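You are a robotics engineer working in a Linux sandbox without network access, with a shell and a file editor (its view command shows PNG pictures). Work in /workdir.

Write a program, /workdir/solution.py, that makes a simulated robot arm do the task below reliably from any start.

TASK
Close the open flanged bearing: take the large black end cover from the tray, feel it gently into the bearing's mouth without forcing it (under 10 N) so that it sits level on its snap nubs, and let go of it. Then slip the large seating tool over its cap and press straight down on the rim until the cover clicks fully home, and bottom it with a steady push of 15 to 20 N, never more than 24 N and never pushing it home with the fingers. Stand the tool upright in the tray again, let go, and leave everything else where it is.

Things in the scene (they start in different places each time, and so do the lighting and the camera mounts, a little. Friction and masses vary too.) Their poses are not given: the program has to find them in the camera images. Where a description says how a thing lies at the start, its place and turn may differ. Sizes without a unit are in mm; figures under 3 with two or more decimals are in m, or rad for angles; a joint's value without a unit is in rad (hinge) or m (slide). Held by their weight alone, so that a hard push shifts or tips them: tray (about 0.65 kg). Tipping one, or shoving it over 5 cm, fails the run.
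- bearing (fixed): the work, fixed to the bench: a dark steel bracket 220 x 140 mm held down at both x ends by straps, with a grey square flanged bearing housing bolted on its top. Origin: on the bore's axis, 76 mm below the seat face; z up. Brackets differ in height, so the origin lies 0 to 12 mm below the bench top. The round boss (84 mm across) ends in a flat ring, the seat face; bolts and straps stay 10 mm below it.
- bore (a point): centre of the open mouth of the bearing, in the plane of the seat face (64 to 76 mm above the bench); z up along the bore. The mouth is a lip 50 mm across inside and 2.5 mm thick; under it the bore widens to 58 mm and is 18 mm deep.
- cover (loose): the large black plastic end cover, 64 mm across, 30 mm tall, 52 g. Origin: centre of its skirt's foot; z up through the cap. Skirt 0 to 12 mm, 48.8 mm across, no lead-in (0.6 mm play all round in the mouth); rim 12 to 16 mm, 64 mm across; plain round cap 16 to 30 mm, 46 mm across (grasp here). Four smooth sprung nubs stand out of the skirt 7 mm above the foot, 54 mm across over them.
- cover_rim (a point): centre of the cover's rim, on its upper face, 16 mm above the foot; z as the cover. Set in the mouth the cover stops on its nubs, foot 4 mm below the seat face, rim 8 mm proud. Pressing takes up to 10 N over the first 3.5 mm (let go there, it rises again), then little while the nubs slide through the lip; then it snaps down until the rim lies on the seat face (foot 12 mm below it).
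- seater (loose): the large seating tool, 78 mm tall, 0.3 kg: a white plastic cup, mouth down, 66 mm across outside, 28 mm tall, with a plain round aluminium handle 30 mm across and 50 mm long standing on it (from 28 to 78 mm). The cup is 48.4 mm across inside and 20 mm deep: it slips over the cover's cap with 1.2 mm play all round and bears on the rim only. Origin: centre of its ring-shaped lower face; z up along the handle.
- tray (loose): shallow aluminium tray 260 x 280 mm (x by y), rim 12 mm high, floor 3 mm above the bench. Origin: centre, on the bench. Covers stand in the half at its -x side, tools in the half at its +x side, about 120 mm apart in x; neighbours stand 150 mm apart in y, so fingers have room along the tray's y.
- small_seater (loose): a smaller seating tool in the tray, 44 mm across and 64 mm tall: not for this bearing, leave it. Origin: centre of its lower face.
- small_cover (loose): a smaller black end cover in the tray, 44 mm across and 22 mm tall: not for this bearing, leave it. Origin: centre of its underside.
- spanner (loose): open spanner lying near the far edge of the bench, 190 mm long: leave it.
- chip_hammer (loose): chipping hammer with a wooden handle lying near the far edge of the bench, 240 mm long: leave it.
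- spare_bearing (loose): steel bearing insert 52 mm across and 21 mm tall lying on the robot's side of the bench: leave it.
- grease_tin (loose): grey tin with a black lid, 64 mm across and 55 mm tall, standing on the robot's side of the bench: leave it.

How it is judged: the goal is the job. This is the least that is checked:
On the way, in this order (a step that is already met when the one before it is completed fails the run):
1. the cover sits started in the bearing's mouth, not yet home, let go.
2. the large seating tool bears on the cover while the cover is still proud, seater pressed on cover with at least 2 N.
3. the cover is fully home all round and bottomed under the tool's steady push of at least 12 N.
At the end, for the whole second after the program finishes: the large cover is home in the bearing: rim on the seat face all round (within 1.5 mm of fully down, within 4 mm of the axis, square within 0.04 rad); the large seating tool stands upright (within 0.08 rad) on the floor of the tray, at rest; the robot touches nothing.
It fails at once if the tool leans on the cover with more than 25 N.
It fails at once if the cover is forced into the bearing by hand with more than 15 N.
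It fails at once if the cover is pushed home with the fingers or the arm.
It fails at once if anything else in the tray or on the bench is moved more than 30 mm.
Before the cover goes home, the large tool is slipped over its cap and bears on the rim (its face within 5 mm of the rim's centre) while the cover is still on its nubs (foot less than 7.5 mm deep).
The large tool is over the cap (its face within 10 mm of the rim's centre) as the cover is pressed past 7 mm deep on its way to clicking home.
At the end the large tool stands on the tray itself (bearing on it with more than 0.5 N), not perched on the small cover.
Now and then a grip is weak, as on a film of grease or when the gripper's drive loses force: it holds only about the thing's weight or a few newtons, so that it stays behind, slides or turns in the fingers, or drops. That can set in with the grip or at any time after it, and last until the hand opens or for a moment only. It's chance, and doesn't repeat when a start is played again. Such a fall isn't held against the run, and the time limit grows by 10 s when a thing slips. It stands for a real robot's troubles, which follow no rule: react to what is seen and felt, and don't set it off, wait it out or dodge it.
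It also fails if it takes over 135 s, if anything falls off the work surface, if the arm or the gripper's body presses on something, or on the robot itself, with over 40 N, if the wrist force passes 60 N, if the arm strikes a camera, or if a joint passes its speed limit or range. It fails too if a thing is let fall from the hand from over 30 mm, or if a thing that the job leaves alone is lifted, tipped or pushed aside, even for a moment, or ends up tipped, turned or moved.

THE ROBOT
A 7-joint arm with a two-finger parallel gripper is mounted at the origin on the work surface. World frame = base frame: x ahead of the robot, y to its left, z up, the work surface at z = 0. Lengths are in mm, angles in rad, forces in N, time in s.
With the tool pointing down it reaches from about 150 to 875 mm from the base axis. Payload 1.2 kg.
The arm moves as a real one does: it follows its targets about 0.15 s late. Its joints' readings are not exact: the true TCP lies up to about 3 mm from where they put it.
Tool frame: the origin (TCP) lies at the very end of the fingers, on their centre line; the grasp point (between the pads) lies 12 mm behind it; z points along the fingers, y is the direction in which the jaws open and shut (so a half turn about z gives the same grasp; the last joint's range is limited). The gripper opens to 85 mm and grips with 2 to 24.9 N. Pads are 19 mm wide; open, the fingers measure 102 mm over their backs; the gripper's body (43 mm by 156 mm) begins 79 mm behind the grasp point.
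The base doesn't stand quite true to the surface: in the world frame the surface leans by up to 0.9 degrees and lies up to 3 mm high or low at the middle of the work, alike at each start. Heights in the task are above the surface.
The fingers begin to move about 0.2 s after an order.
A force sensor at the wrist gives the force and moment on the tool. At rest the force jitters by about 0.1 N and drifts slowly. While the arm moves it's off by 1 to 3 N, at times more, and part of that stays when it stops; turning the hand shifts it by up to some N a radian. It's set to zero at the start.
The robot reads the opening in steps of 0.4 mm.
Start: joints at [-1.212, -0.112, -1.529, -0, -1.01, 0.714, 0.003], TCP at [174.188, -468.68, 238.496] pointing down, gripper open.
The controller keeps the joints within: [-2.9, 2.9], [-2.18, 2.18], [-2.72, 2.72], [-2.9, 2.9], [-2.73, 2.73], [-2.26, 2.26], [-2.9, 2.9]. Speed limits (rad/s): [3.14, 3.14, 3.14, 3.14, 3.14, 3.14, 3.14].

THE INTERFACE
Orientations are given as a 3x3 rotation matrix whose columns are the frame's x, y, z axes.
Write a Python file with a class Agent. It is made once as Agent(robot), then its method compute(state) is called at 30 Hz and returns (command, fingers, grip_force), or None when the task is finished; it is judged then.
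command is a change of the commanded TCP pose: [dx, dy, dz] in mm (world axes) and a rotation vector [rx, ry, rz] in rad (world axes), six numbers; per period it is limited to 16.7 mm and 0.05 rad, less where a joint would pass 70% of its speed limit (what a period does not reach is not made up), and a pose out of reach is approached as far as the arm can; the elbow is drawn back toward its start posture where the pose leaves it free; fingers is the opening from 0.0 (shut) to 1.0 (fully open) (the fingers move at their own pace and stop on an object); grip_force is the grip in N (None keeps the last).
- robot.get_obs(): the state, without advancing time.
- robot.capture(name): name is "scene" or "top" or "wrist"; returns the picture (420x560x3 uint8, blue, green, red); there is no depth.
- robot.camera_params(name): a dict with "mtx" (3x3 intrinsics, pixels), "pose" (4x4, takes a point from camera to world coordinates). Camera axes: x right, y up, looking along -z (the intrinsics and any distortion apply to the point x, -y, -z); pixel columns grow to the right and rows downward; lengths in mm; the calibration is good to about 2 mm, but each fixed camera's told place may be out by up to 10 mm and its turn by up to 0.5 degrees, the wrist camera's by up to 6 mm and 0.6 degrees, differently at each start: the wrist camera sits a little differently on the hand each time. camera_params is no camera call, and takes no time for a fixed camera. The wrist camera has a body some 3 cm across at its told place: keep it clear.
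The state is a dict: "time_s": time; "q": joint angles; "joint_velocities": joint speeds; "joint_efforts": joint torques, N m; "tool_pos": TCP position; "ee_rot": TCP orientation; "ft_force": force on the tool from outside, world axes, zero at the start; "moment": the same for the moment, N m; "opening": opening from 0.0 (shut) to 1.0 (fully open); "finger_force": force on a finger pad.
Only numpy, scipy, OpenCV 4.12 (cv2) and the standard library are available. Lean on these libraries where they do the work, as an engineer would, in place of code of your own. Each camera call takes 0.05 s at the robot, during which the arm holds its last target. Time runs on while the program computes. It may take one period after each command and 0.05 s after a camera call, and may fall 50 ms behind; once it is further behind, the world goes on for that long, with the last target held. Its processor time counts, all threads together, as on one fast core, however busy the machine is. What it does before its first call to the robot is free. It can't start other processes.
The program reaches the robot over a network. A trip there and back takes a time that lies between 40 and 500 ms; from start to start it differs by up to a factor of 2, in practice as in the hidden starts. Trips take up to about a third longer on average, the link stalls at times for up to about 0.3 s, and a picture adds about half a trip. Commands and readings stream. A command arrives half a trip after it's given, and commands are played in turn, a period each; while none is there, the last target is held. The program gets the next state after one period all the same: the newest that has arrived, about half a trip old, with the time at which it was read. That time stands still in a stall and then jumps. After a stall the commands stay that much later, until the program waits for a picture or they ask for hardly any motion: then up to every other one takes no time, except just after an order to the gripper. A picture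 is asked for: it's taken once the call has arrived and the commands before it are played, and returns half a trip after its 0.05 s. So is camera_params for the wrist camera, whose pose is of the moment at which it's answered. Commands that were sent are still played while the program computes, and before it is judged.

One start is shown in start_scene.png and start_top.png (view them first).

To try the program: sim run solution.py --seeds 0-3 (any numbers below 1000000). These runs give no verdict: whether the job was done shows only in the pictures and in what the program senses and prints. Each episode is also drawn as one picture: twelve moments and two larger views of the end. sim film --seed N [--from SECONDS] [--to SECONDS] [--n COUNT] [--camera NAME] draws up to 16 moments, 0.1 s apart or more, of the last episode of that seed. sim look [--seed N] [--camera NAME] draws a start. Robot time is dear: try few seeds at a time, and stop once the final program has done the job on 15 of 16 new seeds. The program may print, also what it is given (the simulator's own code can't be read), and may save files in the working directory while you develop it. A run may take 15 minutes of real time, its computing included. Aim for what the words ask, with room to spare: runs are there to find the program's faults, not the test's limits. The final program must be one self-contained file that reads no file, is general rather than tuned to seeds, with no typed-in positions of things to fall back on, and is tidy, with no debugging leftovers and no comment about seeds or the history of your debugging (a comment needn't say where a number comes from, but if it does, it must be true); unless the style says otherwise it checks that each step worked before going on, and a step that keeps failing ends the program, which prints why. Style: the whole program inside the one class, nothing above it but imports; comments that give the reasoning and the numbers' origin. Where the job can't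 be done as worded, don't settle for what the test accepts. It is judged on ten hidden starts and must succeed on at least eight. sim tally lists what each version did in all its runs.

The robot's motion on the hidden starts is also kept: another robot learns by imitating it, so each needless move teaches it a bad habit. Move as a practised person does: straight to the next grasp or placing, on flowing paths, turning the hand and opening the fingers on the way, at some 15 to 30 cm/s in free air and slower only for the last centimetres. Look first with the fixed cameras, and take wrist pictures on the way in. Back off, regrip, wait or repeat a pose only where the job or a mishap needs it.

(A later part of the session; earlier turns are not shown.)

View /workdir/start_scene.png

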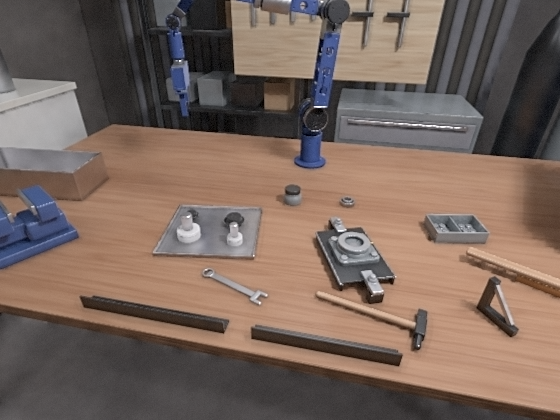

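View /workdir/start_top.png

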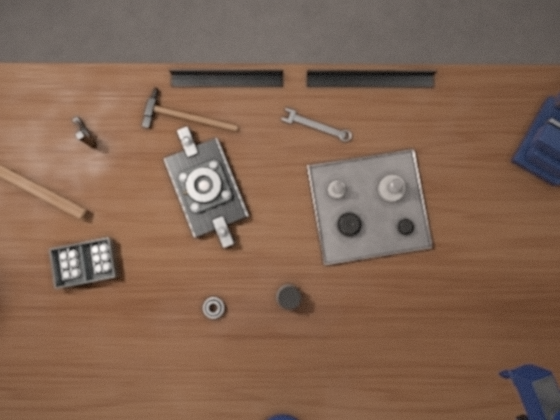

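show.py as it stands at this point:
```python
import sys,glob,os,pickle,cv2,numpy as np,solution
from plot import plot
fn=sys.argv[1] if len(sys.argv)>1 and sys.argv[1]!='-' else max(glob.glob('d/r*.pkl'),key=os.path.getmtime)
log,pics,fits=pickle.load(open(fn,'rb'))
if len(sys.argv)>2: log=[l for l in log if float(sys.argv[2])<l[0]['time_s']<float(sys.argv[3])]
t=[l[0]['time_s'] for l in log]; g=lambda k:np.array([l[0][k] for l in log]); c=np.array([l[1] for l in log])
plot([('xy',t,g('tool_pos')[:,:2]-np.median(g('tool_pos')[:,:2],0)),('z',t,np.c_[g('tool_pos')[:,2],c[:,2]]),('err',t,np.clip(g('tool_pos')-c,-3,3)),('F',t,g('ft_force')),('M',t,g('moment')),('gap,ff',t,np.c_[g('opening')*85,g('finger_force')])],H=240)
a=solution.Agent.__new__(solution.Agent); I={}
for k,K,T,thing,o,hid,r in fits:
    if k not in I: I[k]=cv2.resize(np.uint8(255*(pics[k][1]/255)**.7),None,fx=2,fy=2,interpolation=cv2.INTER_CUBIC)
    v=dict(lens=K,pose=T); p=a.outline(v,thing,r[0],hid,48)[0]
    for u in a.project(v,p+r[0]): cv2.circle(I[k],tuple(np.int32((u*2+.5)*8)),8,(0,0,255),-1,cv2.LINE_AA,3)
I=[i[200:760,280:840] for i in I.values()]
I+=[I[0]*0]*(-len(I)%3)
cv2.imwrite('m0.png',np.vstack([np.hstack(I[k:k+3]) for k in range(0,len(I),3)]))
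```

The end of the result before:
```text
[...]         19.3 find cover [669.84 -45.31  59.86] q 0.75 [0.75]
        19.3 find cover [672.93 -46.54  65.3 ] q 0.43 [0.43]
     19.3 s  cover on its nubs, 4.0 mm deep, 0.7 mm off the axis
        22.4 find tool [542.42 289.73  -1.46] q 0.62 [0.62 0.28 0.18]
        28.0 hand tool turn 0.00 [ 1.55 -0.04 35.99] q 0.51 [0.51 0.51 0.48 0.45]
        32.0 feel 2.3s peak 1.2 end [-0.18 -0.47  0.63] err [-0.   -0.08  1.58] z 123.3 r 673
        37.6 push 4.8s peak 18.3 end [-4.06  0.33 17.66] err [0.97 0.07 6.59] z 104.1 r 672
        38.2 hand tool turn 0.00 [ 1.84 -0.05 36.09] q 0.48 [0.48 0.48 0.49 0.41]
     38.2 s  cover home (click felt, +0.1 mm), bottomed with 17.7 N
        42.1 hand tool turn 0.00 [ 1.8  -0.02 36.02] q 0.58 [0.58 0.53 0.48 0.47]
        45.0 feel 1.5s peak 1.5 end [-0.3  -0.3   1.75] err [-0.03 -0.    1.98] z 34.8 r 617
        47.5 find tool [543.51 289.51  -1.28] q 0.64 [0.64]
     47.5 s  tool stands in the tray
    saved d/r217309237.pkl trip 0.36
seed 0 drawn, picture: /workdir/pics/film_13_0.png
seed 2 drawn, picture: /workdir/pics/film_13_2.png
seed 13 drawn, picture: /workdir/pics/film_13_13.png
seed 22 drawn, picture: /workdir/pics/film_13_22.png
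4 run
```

```bash
cd /workdir; cp d/r217339434.pkl d/t0.pkl; cp d/r217339037.pkl d/t2.pkl; cp d/r217306482.pkl d/t13.pkl; cp d/r217309237.pkl d/t22.pkl; python3 show.py d/t0.pkl 7.5 11.5; cp m.png m1.png; python3 show.py d/t2.pkl 18 23
```

View /workdir/m1.png

View /workdir/m.png

View /workdir/m0.png

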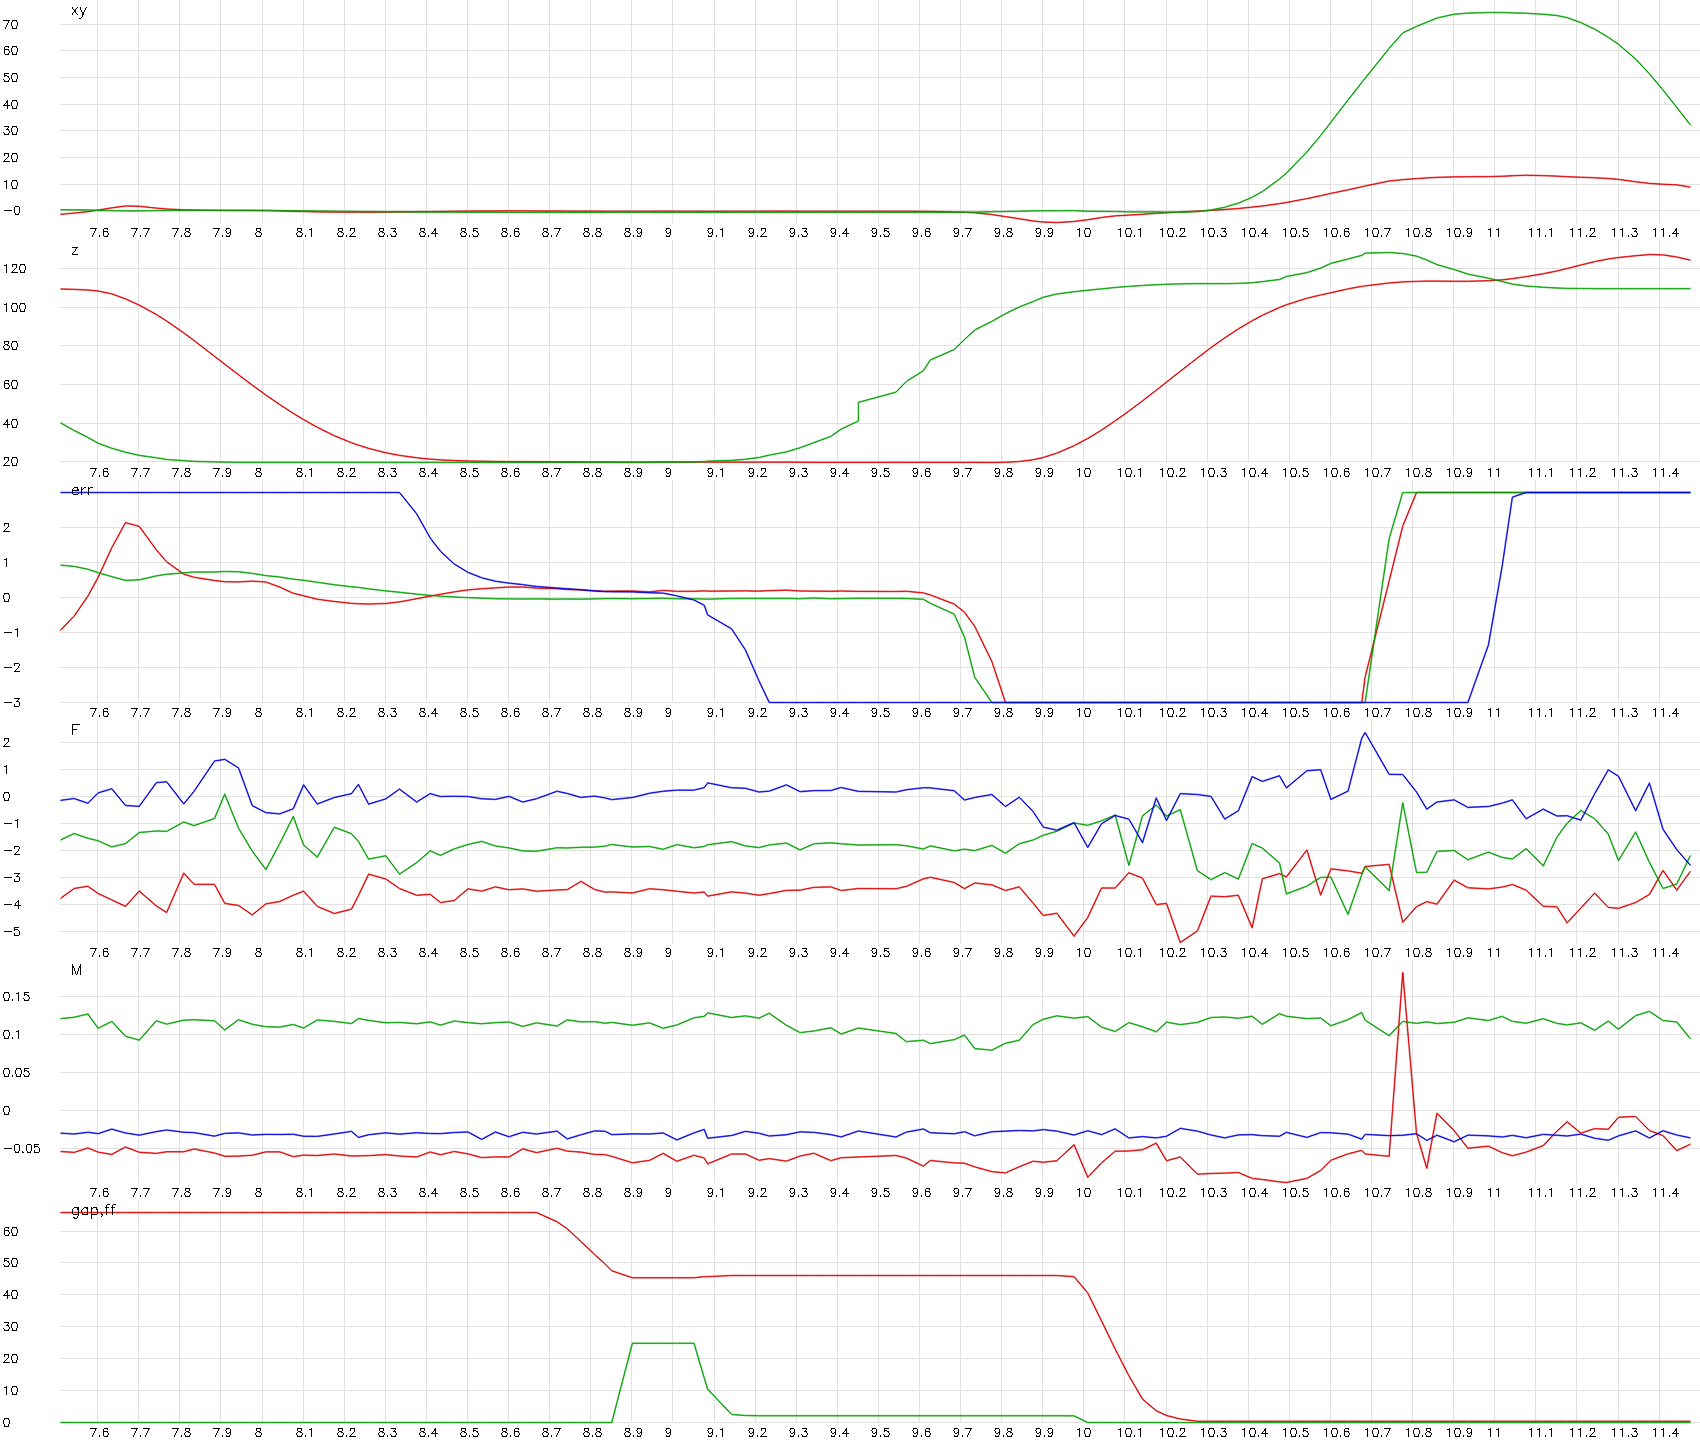

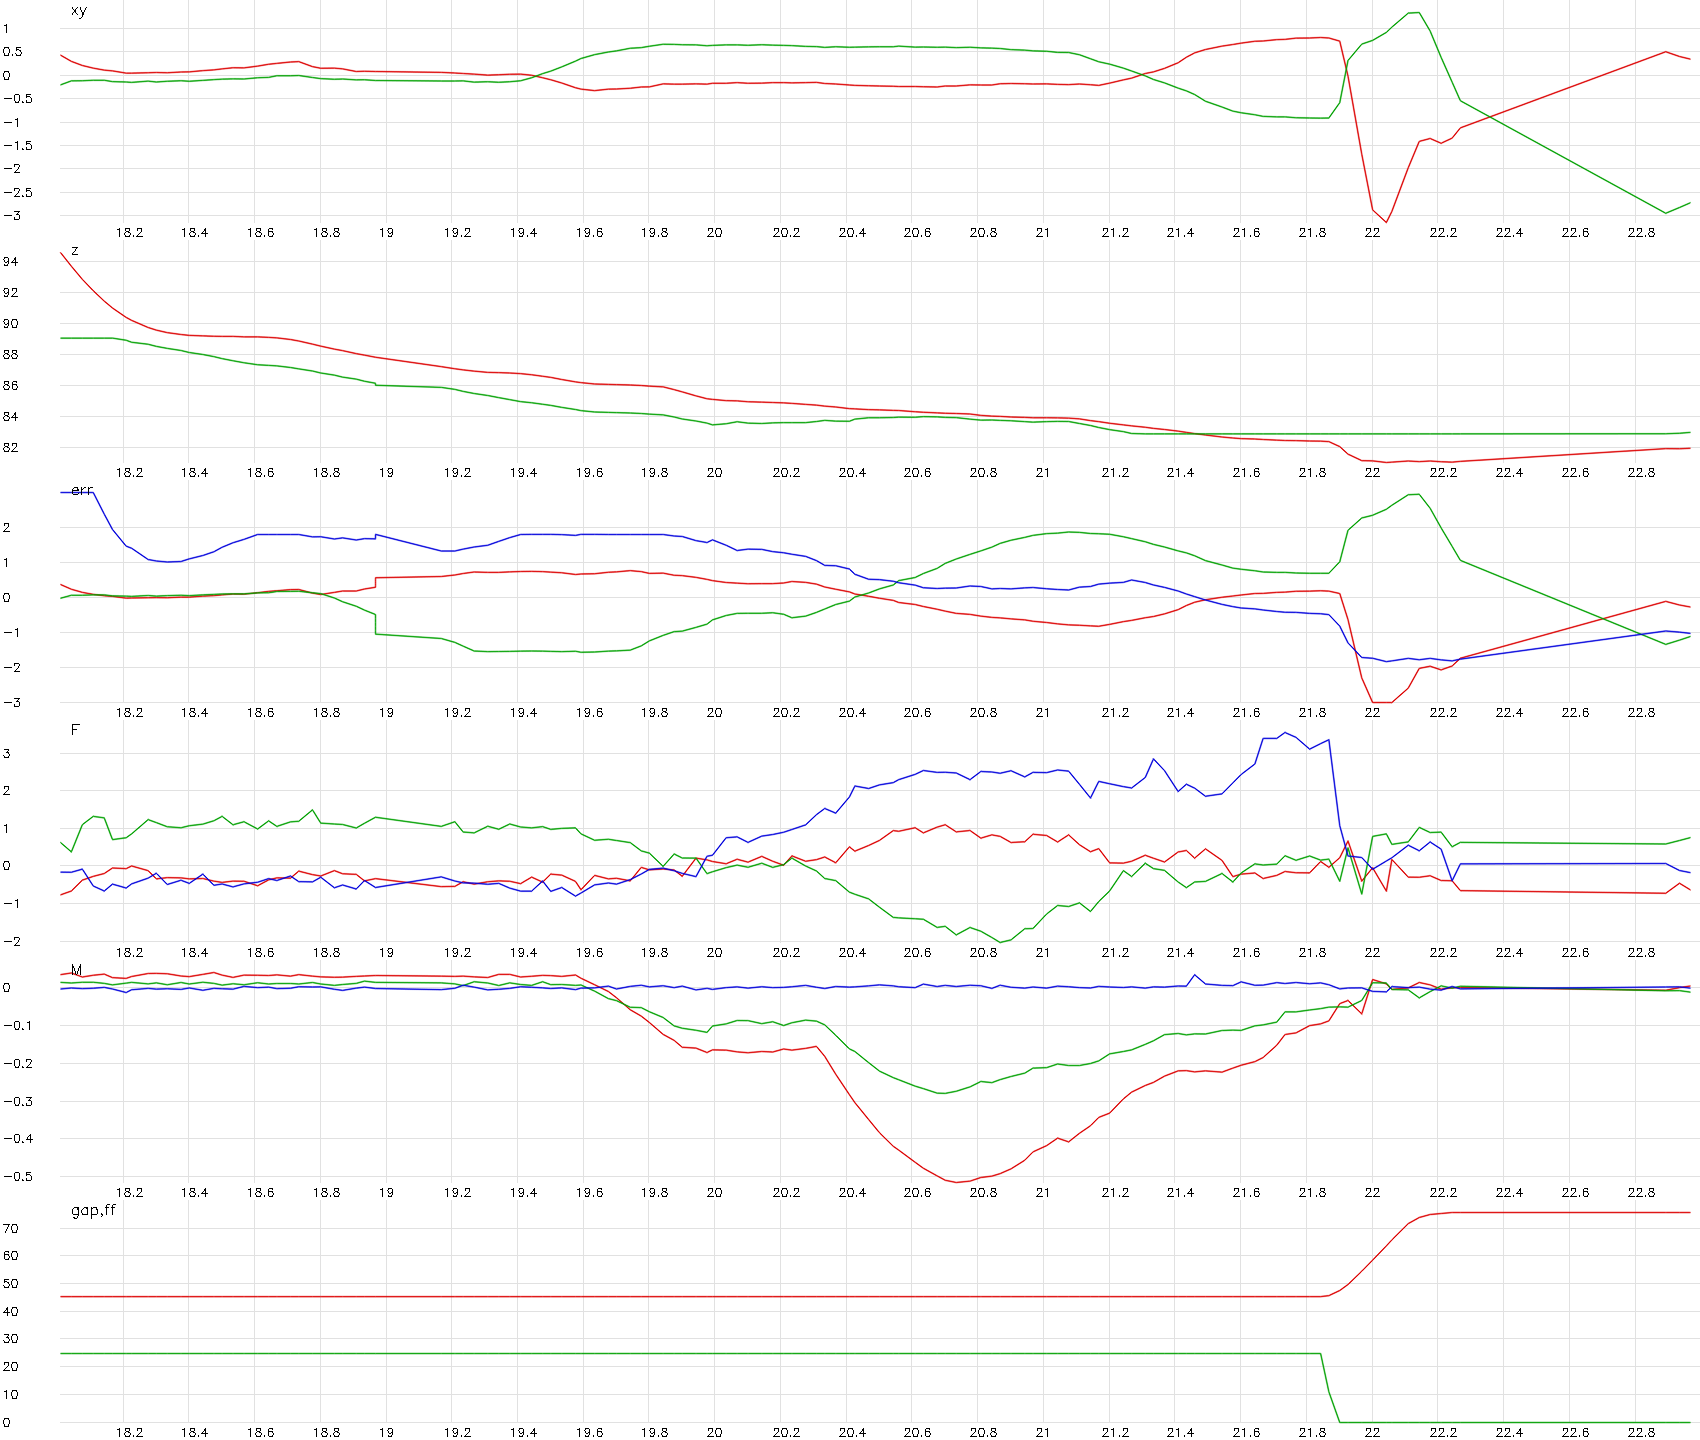

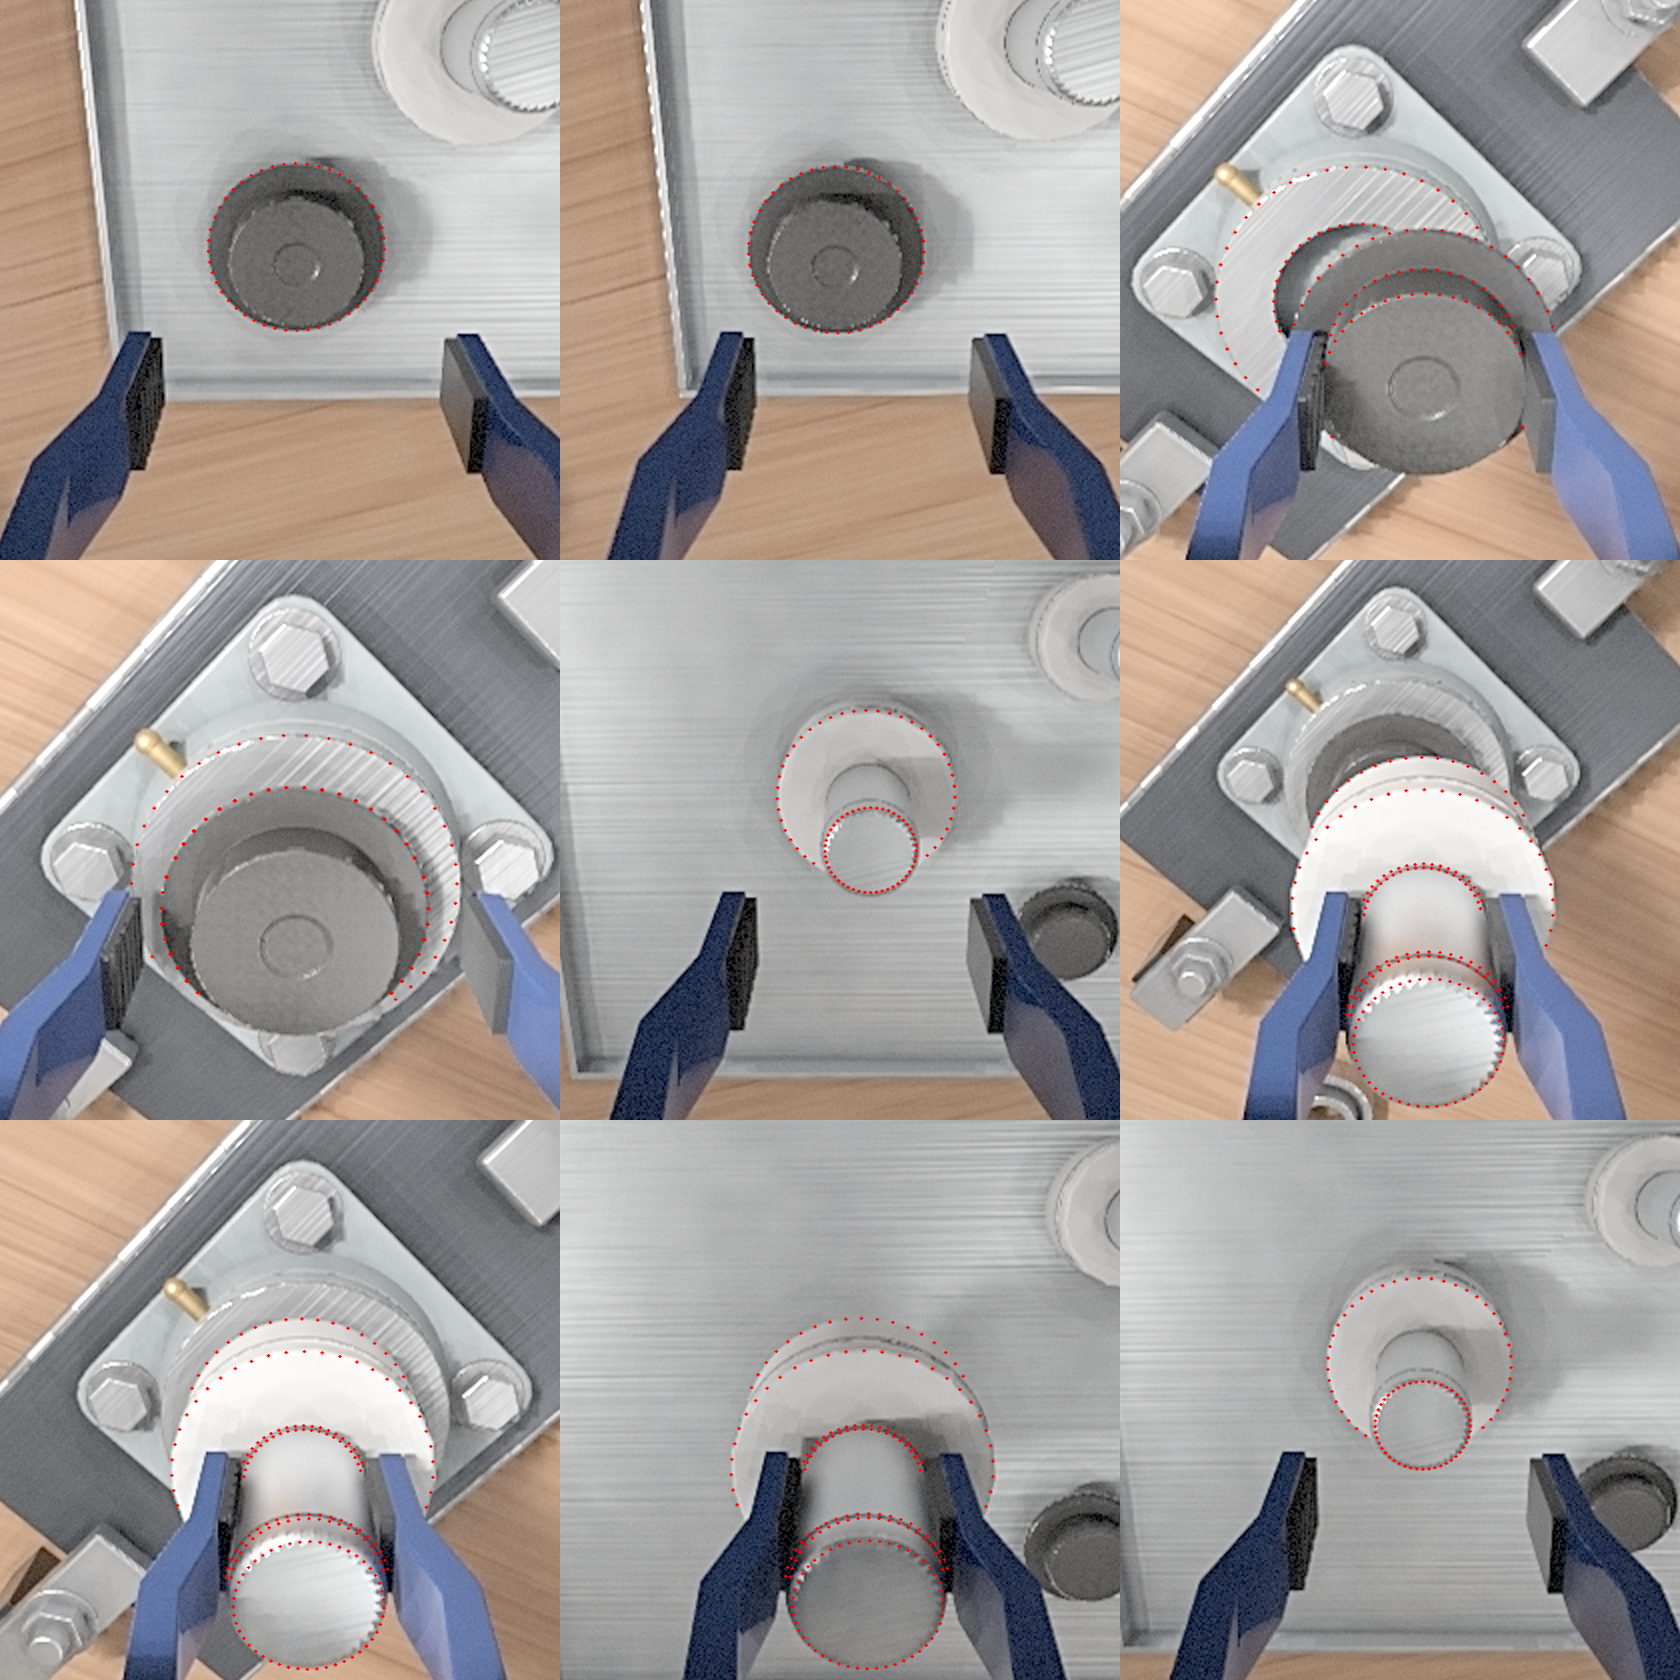

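```bash
cd /workdir; cat > r6.py <<'E'
import pickle,numpy as np,sys
for n in sys.argv[1:]:
    log,pics,fits=pickle.load(open(n,'rb'))
    F=np.array([l[0]['ft_force'] for l in log]); z=np.array([l[0]['tool_pos'][2] for l in log]); t=np.array([l[0]['time_s'] for l in log]); ff=np.array([l[0]['finger_force'] for l in log]); gap=np.array([l[0]['opening'] for l in log])*85
    k=F[:,2].argmax(); i=k
    while z[i]<z[k]+13 and i>0: i-=1
    f=F[:,2]-np.median(F[i-12:i,2]); j=i+np.argmax(np.convolve(f[i:k]>1,[1,1,1],'same')==3); c=i+np.argmax(z[i:k]<z[k]+1); p=i+f[i:c].argmax()
    band=t[(f>15)&(f<20)]
    print(n,'travel from first touch %.1f  nub peak %.1f at %.1f above home | max %.1f, in band %.1fs'%(z[j]-z[k],f[p],z[p]-z[k],f[k],np.ptp(band)),'| weak samples',np.round(t[(ff>0.5)&(ff<15)],1)[[0,-1]] if ((ff>0.5)&(ff<15)).any() else '',((ff>0.5)&(ff<15)).sum())
E
python3 r6.py d/second.pkl d/s*[0-9].pkl d/t*.pkl; python3 show.py d/t2.pkl 5 11
```

View /workdir/m.png

```text
d/second.pkl travel from first touch 7.9  nub peak 7.2 at 6.4 above home | max 17.9, in band 2.3s | weak samples  0
d/s0.pkl travel from first touch 7.5  nub peak 6.1 at 6.5 above home | max 19.3, in band 2.6s | weak samples [18.2 65.9] 3
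d/s13.pkl travel from first touch 7.7  nub peak 6.3 at 6.0 above home | max 17.9, in band 2.4s | weak samples  0
d/s19.pkl travel from first touch 7.6  nub peak 6.1 at 6.4 above home | max 18.6, in band 2.7s | weak samples [57.6 57.6] 1
d/s7.pkl travel from first touch 7.6  nub peak 6.3 at 6.4 above home | max 18.4, in band 2.3s | weak samples [16.8 22.5] 2
d/t0.pkl travel from first touch 7.6  nub peak 6.1 at 6.4 above home | max 19.3, in band 2.8s | weak samples [ 9.1 52.7] 30
d/t13.pkl travel from first touch 7.6  nub peak 6.1 at 6.7 above home | max 18.6, in band 2.4s | weak samples  0
d/t2.pkl travel from first touch 7.6  nub peak 6.4 at 6.6 above home | max 18.7, in band 2.8s | weak samples [ 7.4 21.9] 30
d/t22.pkl travel from first touch 7.8  nub peak 7.3 at 6.4 above home | max 16.8, in band 2.4s | weak samples [10.5 45.6] 217
```

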